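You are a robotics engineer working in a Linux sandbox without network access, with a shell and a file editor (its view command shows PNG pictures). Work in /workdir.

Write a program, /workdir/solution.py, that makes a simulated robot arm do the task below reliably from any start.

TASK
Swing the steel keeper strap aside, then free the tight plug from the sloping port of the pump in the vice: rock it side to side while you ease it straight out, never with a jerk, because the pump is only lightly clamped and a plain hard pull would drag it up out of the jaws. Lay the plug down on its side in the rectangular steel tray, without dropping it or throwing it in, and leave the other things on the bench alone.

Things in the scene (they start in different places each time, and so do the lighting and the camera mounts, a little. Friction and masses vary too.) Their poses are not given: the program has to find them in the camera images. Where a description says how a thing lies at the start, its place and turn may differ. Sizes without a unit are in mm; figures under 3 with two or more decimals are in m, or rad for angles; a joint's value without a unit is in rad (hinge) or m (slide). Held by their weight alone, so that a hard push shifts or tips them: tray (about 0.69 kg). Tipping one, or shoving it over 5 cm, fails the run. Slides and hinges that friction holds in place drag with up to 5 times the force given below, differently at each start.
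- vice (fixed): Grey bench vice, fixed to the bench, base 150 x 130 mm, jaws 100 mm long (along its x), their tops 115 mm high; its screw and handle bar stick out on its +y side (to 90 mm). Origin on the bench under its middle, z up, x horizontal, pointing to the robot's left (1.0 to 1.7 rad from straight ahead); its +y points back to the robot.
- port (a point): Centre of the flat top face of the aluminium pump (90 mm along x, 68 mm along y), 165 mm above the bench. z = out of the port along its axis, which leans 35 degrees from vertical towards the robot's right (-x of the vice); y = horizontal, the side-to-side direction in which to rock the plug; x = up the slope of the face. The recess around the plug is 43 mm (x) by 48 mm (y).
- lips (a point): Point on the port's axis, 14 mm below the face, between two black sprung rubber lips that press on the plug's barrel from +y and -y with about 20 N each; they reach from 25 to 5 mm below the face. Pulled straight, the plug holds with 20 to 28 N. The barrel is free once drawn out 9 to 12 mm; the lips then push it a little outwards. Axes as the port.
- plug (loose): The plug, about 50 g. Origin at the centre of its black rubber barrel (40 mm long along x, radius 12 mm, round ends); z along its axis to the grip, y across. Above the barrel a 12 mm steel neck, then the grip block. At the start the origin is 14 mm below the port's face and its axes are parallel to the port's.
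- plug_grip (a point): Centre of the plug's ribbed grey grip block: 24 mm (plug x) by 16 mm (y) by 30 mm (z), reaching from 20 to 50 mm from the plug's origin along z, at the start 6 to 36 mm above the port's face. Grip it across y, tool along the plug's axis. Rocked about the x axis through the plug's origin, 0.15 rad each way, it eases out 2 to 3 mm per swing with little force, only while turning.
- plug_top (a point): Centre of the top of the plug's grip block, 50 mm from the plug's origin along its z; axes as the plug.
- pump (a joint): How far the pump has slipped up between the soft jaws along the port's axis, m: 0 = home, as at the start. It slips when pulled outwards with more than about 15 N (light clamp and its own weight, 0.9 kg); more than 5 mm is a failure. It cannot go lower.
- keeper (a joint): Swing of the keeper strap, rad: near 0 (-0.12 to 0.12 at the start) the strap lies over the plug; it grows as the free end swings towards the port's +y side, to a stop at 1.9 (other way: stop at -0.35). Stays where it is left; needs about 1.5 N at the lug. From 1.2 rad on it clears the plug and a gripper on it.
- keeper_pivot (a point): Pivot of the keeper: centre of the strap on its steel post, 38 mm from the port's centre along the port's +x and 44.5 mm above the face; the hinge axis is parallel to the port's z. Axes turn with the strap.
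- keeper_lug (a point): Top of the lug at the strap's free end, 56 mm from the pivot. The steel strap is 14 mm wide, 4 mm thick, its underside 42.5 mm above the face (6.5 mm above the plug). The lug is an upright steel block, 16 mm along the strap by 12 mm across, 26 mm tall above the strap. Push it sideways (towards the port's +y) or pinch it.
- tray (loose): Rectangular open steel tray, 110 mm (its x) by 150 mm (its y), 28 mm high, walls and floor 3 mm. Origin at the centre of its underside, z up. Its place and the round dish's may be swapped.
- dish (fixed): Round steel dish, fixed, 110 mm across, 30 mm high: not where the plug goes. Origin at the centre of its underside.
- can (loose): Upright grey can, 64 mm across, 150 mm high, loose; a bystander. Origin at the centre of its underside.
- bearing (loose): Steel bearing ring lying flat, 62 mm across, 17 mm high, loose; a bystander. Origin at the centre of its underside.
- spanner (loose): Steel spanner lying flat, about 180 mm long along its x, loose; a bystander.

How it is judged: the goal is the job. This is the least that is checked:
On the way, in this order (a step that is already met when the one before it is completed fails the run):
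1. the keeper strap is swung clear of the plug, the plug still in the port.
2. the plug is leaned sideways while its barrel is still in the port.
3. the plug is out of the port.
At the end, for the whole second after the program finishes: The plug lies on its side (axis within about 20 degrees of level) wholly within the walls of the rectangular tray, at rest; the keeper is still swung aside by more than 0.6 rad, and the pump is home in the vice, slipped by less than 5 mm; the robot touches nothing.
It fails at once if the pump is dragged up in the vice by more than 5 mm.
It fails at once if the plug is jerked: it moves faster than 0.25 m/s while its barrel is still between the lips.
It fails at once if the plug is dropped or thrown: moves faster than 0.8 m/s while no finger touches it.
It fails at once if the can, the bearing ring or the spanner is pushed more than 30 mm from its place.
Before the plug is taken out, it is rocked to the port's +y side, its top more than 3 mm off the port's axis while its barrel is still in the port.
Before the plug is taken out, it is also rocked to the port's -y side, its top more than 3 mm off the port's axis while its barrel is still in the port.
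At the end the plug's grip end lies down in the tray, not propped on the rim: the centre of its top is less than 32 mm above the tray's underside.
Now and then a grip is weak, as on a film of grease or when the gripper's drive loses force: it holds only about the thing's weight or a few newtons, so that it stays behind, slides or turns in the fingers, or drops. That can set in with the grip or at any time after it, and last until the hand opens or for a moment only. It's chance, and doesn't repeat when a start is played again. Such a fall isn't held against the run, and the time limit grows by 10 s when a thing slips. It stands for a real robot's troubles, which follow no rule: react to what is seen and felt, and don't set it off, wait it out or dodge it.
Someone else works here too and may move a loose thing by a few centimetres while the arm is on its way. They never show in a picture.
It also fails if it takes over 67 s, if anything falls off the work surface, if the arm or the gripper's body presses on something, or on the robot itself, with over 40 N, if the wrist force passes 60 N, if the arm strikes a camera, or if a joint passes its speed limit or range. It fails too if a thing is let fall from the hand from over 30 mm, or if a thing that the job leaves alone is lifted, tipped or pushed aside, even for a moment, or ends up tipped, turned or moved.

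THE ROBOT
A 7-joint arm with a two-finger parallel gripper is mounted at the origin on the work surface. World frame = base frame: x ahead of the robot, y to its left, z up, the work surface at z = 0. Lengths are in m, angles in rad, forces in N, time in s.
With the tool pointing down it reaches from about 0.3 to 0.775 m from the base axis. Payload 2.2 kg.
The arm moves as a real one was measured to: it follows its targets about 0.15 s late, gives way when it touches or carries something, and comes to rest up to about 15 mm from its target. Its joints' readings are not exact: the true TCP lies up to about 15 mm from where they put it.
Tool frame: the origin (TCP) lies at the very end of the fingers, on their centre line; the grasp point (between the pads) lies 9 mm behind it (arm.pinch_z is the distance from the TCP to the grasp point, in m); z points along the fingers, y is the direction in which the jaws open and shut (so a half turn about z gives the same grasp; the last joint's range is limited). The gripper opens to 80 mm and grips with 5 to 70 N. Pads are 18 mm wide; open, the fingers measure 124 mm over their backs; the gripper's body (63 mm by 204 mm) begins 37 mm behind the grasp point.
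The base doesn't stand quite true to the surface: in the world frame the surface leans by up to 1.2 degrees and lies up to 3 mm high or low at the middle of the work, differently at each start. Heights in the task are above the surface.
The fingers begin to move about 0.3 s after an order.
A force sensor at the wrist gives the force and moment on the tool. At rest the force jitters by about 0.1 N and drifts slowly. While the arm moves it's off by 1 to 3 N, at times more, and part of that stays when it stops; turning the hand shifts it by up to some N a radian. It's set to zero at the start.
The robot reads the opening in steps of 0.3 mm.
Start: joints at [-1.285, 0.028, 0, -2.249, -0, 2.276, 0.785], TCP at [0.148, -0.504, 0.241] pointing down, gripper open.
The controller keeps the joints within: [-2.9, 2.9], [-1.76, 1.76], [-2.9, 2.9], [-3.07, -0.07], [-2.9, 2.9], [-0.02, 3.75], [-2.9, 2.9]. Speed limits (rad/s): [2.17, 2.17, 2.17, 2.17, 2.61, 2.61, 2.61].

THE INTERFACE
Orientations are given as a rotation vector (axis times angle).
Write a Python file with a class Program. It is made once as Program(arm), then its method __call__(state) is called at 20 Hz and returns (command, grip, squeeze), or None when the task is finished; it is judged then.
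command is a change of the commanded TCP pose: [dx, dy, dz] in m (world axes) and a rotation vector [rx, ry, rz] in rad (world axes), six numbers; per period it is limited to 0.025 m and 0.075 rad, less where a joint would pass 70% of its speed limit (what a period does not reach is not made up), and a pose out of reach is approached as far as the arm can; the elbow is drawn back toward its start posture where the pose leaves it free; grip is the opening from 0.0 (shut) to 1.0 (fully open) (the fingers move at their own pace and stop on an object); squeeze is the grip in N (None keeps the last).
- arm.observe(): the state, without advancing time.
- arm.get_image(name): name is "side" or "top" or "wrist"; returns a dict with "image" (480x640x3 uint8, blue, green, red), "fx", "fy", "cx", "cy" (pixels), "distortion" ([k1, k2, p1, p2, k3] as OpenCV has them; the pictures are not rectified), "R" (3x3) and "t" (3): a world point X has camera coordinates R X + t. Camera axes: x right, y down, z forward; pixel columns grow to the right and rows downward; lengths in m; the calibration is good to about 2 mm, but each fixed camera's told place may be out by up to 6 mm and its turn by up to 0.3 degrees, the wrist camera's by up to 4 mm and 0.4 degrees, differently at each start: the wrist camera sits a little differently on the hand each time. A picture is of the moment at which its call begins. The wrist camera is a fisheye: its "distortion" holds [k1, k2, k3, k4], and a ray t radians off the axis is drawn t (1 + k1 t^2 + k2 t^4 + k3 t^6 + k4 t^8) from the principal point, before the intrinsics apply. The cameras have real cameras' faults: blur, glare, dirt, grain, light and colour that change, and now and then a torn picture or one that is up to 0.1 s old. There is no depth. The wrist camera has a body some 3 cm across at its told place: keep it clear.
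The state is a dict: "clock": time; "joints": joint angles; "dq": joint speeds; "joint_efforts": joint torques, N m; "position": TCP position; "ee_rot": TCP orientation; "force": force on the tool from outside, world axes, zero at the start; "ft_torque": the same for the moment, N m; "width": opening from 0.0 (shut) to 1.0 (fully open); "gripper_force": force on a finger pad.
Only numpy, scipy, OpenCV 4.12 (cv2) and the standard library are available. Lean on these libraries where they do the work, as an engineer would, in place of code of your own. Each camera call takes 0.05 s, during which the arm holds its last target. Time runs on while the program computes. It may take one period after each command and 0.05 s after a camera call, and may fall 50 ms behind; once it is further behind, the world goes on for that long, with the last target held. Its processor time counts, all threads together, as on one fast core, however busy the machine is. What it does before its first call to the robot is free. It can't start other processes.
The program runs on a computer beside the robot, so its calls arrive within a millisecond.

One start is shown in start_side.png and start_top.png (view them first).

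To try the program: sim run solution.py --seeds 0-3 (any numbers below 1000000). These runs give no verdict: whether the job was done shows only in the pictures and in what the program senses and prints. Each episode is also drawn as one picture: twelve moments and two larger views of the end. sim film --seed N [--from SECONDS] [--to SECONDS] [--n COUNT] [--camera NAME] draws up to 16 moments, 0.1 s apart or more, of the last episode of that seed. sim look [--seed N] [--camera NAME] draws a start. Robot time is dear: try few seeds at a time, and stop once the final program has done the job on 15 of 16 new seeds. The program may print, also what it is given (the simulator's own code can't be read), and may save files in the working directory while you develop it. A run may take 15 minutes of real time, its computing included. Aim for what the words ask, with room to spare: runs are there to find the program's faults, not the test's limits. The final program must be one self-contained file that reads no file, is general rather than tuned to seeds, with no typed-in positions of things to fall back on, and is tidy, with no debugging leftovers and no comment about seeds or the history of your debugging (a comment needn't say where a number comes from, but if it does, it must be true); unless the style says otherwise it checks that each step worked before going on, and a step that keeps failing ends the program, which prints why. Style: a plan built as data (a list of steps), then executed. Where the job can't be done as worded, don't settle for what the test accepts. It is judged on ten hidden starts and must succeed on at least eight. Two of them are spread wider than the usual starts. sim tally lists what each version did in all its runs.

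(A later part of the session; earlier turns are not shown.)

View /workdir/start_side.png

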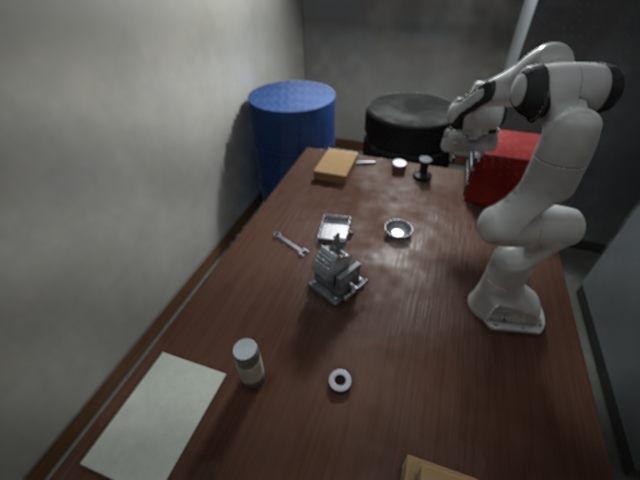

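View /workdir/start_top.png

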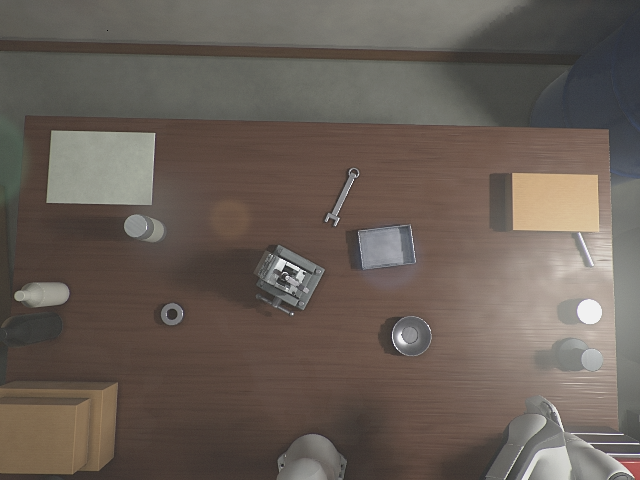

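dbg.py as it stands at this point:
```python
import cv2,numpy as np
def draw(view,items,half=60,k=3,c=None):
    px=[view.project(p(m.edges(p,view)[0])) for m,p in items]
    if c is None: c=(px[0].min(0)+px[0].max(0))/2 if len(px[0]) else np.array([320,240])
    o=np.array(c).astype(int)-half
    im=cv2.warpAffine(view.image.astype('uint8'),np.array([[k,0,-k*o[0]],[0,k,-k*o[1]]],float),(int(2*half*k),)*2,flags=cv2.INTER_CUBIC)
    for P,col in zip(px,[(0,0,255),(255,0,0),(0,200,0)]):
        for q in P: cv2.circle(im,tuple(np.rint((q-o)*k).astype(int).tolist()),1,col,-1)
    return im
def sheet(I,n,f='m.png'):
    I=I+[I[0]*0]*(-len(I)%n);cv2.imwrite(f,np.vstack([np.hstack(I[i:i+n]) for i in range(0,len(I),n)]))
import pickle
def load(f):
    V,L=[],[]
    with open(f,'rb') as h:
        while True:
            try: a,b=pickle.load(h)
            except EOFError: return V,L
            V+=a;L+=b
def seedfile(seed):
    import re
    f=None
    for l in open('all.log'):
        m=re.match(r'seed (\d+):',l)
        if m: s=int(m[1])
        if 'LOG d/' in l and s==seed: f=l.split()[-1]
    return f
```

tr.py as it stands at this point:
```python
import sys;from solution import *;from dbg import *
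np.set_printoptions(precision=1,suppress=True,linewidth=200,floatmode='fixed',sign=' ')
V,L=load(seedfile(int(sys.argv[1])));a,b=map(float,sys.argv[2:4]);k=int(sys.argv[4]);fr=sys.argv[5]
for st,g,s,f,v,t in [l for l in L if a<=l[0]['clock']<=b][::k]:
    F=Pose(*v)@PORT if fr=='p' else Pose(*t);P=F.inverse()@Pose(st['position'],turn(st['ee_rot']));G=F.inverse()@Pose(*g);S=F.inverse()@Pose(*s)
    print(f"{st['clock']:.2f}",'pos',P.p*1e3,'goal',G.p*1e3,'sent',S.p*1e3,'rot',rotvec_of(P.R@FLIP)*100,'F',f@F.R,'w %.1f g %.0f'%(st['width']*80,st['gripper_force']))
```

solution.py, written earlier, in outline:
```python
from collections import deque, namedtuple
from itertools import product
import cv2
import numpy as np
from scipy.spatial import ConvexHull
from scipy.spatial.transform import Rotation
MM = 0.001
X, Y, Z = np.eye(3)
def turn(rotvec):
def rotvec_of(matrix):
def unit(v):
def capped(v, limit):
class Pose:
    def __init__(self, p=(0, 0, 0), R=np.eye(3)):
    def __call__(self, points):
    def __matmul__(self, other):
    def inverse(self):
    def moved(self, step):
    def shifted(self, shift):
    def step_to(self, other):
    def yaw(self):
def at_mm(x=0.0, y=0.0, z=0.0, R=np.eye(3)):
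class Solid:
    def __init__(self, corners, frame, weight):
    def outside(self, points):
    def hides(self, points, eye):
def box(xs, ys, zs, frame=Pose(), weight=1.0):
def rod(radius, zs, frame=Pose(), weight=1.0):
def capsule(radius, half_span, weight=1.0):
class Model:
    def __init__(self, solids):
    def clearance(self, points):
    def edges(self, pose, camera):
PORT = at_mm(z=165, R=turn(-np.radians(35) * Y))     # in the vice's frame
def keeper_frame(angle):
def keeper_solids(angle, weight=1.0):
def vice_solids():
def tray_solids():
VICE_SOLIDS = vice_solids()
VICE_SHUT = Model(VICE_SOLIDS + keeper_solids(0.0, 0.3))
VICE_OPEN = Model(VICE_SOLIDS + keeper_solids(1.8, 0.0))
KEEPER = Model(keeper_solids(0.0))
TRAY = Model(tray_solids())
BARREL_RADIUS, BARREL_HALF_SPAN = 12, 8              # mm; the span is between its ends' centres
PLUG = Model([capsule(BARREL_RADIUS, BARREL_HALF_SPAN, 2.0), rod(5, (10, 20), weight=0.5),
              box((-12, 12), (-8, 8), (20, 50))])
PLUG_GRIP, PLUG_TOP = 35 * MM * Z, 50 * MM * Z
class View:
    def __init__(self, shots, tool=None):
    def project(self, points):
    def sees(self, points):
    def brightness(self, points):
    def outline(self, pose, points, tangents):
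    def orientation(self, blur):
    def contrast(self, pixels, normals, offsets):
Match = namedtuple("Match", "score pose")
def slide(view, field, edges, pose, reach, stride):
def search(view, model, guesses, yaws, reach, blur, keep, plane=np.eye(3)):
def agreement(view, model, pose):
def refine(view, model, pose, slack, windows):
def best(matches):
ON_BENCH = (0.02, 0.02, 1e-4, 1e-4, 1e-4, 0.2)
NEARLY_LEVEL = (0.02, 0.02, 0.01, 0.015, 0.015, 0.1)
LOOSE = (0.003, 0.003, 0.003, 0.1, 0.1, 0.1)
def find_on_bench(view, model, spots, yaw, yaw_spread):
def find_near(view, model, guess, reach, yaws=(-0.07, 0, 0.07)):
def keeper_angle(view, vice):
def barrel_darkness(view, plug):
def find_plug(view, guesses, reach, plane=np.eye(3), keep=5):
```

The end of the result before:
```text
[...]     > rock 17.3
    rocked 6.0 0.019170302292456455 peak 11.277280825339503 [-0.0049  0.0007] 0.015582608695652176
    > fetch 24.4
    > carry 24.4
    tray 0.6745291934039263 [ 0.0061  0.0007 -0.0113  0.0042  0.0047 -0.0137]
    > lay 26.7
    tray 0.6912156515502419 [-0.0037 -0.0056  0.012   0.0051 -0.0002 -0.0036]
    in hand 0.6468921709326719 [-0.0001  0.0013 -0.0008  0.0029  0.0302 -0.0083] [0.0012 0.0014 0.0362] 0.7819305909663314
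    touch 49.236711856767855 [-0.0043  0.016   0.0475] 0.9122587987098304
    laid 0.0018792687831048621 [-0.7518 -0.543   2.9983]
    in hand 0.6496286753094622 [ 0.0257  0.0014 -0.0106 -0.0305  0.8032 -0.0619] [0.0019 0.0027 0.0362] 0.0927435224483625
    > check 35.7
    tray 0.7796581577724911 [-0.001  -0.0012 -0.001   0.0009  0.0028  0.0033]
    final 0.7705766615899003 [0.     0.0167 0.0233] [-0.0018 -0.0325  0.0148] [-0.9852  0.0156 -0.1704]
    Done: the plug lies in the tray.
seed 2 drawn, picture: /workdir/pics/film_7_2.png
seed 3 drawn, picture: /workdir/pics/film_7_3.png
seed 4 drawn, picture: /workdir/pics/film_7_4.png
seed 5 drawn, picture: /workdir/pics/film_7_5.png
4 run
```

```bash
cd /workdir; cat > pl.py <<'E'
import sys;from solution import *;from dbg import *
I=[]
for seed in sys.argv[1:]:
    V,L=load(seedfile(int(seed)));im=np.full((360,950,3),255,'uint8');R=[]
    t0=next(l[0]['clock'] for l in L if l[0]['gripper_force']>3 and .1<l[0]['width']<.3)
    for st,g,s,f,v,t in [l for l in L if t0<=l[0]['clock']<=t0+12]:
        F=Pose(*v)@PORT;P=F.inverse()@Pose(st['position'],turn(st['ee_rot']));S=F.inverse()@Pose(*s)
        R.append((st['clock']-t0,-(f@F.R)[2]*2,P.p[2]*1e3-14,S.p[2]*1e3-14,rotvec_of(P.R@FLIP)[0]*50,(f@F.R)[1]*2))
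    R=np.array(R)
    for y in range(-10,35,10): cv2.line(im,(0,270-8*y),(950,270-8*y),(200,)*3 if y else (0,0,0))
    for k,c in zip(range(1,6),[(0,0,255),(255,0,0),(255,200,0),(0,160,0),(200,150,200)]): cv2.polylines(im,[np.c_[R[:,0]*79,270-8*R[:,k]].astype('int32')],0,c,2 if k==1 else 1,16)
    cv2.putText(im,seed,(5,20),0,.7,(0,0,0),2);I.append(im);m=R[1:,2]<25
    print(seed,'max axial speed',(np.diff(R[:,2])/np.diff(R[:,0]))[m].max(),'lean',R[:,4].min()/50,R[:,4].max()/50)
sheet(I,2)
E
python3 pl.py 1 2 3 4 5; python3 tr.py 2 9.6 12.3 2 p
```

View /workdir/m.png

```text
1 max axial speed 63.19132219603783 lean -0.16475194087886064 0.15598407780258583
2 max axial speed 30.7259662964364 lean -0.18447523872462984 0.2136910305320255
3 max axial speed 35.067672170117206 lean -0.18242545184645167 0.14431334982487343
4 max axial speed 38.096058024654226 lean -0.1805006841694894 0.2998126228473085
5 max axial speed 30.96103641984014 lean -0.18388982782421137 0.14538980959262168
9.61 pos [-11.3  26.5  59.6] goal [-4.5 32.4 58.0] sent [-5.1 44.8 58.5] rot [-0.6 -0.1  2.3] F [-0.5 -7.9  2.1] w 0.3 g 3
9.71 pos [-8.9 28.9 59.6] goal [-1.7 34.7 58.0] sent [-2.0 47.3 58.2] rot [-0.6 -0.1  2.3] F [-0.8 -8.2  2.6] w 0.3 g 3
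9.81 pos [-6.4 31.5 59.6] goal [  1.2  36.9  58.0] sent [  1.3  49.7  57.9] rot [-0.6 -0.1  2.1] F [-1.7 -7.6  3.0] w 0.3 g 3
9.91 pos [-3.6 33.9 59.6] goal [  4.2  39.0  58.0] sent [  4.6  52.0  57.6] rot [-0.6 -0.1  1.6] F [-1.9 -7.7  3.4] w 0.3 g 3
10.01 pos [-0.6 36.3 59.6] goal [  7.2  41.2  58.0] sent [  8.1  54.3  57.3] rot [-0.6 -0.1  1.2] F [-2.0 -7.4  4.0] w 0.3 g 3
10.11 pos [  2.2  39.0  59.2] goal [ 10.4  43.3  58.0] sent [ 11.6  56.5  57.0] rot [-0.4 -0.2  0.8] F [-2.8 -6.9  3.7] w 0.3 g 3
10.21 pos [  4.6  42.7  58.0] goal [ 13.6  45.5  58.0] sent [ 15.3  58.4  56.9] rot [-0.0 -0.1  0.4] F [-3.9 -5.2  3.3] w 0.3 g 3
10.31 pos [  6.9  47.4  56.1] goal [ 16.9  47.7  58.0] sent [ 19.2  60.0  57.2] rot [ 0.6  0.0  0.2] F [-4.7 -4.1  2.4] w 0.3 g 2
10.41 pos [  9.8  50.9  54.9] goal [ 20.2  50.0  58.0] sent [ 23.3  61.2  57.8] rot [ 0.8  0.1 -0.0] F [-5.0 -3.3  2.2] w 0.3 g 2
10.51 pos [ 13.8  52.5  55.0] goal [ 23.5  52.3  58.0] sent [ 27.3  62.5  58.4] rot [ 0.7 -0.0 -0.3] F [-4.6 -3.9  1.1] w 0.3 g 2
10.61 pos [ 17.7  54.1  55.0] goal [ 26.9  54.5  58.0] sent [ 31.2  63.9  59.0] rot [ 0.5 -0.2 -0.4] F [-4.9 -4.1  0.2] w 0.3 g 2
10.71 pos [ 21.4  55.6  55.1] goal [ 30.3  56.6  58.0] sent [ 35.0  65.3  59.6] rot [ 0.4 -0.2 -0.6] F [-4.7 -4.2 -0.6] w 0.3 g 2
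10.81 pos [ 24.9  57.2  55.3] goal [ 33.7  58.5  58.0] sent [ 38.8  66.6  60.2] rot [ 0.3 -0.2 -0.6] F [-5.0 -4.1 -0.6] w 0.3 g 2
10.91 pos [ 28.2  58.6  55.6] goal [ 35.9  59.6  58.0] sent [ 41.5  67.2  60.7] rot [ 0.1  0.0 -0.6] F [-5.7 -4.9 -1.1] w 0.3 g 3
11.01 pos [ 29.9  59.1  55.7] goal [ 35.9  59.6  58.0] sent [ 42.1  67.0  61.1] rot [-0.2  0.4 -0.8] F [-6.5 -6.2 -2.0] w 0.3 g 4
11.11 pos [ 30.9  59.3  55.9] goal [ 35.9  59.6  58.0] sent [ 43.1  67.1  61.5] rot [-0.3  0.6 -0.9] F [-6.6 -5.9 -2.2] w 0.3 g 4
11.21 pos [ 31.3  59.5  56.0] goal [ 30.4  59.8  56.0] sent [ 30.4  59.8  56.0] rot [-0.3  0.7 -0.9] F [-6.7 -5.8 -2.7] w 0.3 g 4
11.31 pos [ 31.3  59.5  56.2] goal [ 26.4  60.7  56.0] sent [ 26.4  60.7  56.0] rot [-0.3  0.7 -0.8] F [-6.0 -5.2 -3.0] w 0.3 g 3
11.41 pos [ 29.8  58.8  56.5] goal [ 25.4  60.9  57.8] sent [ 25.4  60.9  57.8] rot [-0.3  0.7 -1.1] F [ 0.1 -0.2  0.2] w 0.3 g 0
11.51 pos [ 27.2  58.9  56.5] goal [ 25.4  60.9  68.6] sent [ 25.4  60.9  68.6] rot [-0.3  0.9 -1.6] F [ 0.3 -0.0  0.0] w 0.3 g 0
11.61 pos [ 25.4  58.2  57.1] goal [ 25.4  60.9  81.7] sent [ 25.4  60.9  81.7] rot [-0.4  0.9 -2.0] F [ 0.0  0.3 -0.6] w 0.3 g 0
11.71 pos [ 24.4  54.5  62.2] goal [ 25.4  60.9  88.0] sent [ 25.4  60.9  88.0] rot [-1.2  1.0 -1.5] F [ 0.1  0.4 -1.2] w 0.3 g 0
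11.81 pos [ 25.6  50.6  72.8] goal [ 21.9  55.6  88.0] sent [ 21.9  55.6  88.0] rot [-2.0  0.7 -0.2] F [ 0.6 -0.6 -0.0] w 0.3 g 0
11.91 pos [ 26.9  50.1  82.8] goal [ 13.3  42.6  88.0] sent [ 13.3  42.6  88.0] rot [-2.3 -0.0  0.4] F [ 0.6 -0.5  0.9] w 0.3 g 0
12.01 pos [ 24.1  49.0  87.8] goal [  2.5  26.3  88.0] sent [  2.5  26.3  88.0] rot [-2.6 -0.2  0.2] F [ 1.2  0.9  0.9] w 0.3 g 0
12.11 pos [ 14.8  42.8  90.4] goal [-7.6 11.1 88.0] sent [-7.6 11.1 88.0] rot [-3.0  0.2 -1.1] F [ 1.0  0.9 -0.2] w 2.5 g 0
12.21 pos [  1.7  31.2  92.6] goal [-14.1   1.4  88.0] sent [-14.1   1.4  88.0] rot [-3.3  0.4 -1.8] F [ 0.4  0.3 -0.1] w 11.1 g 0
```

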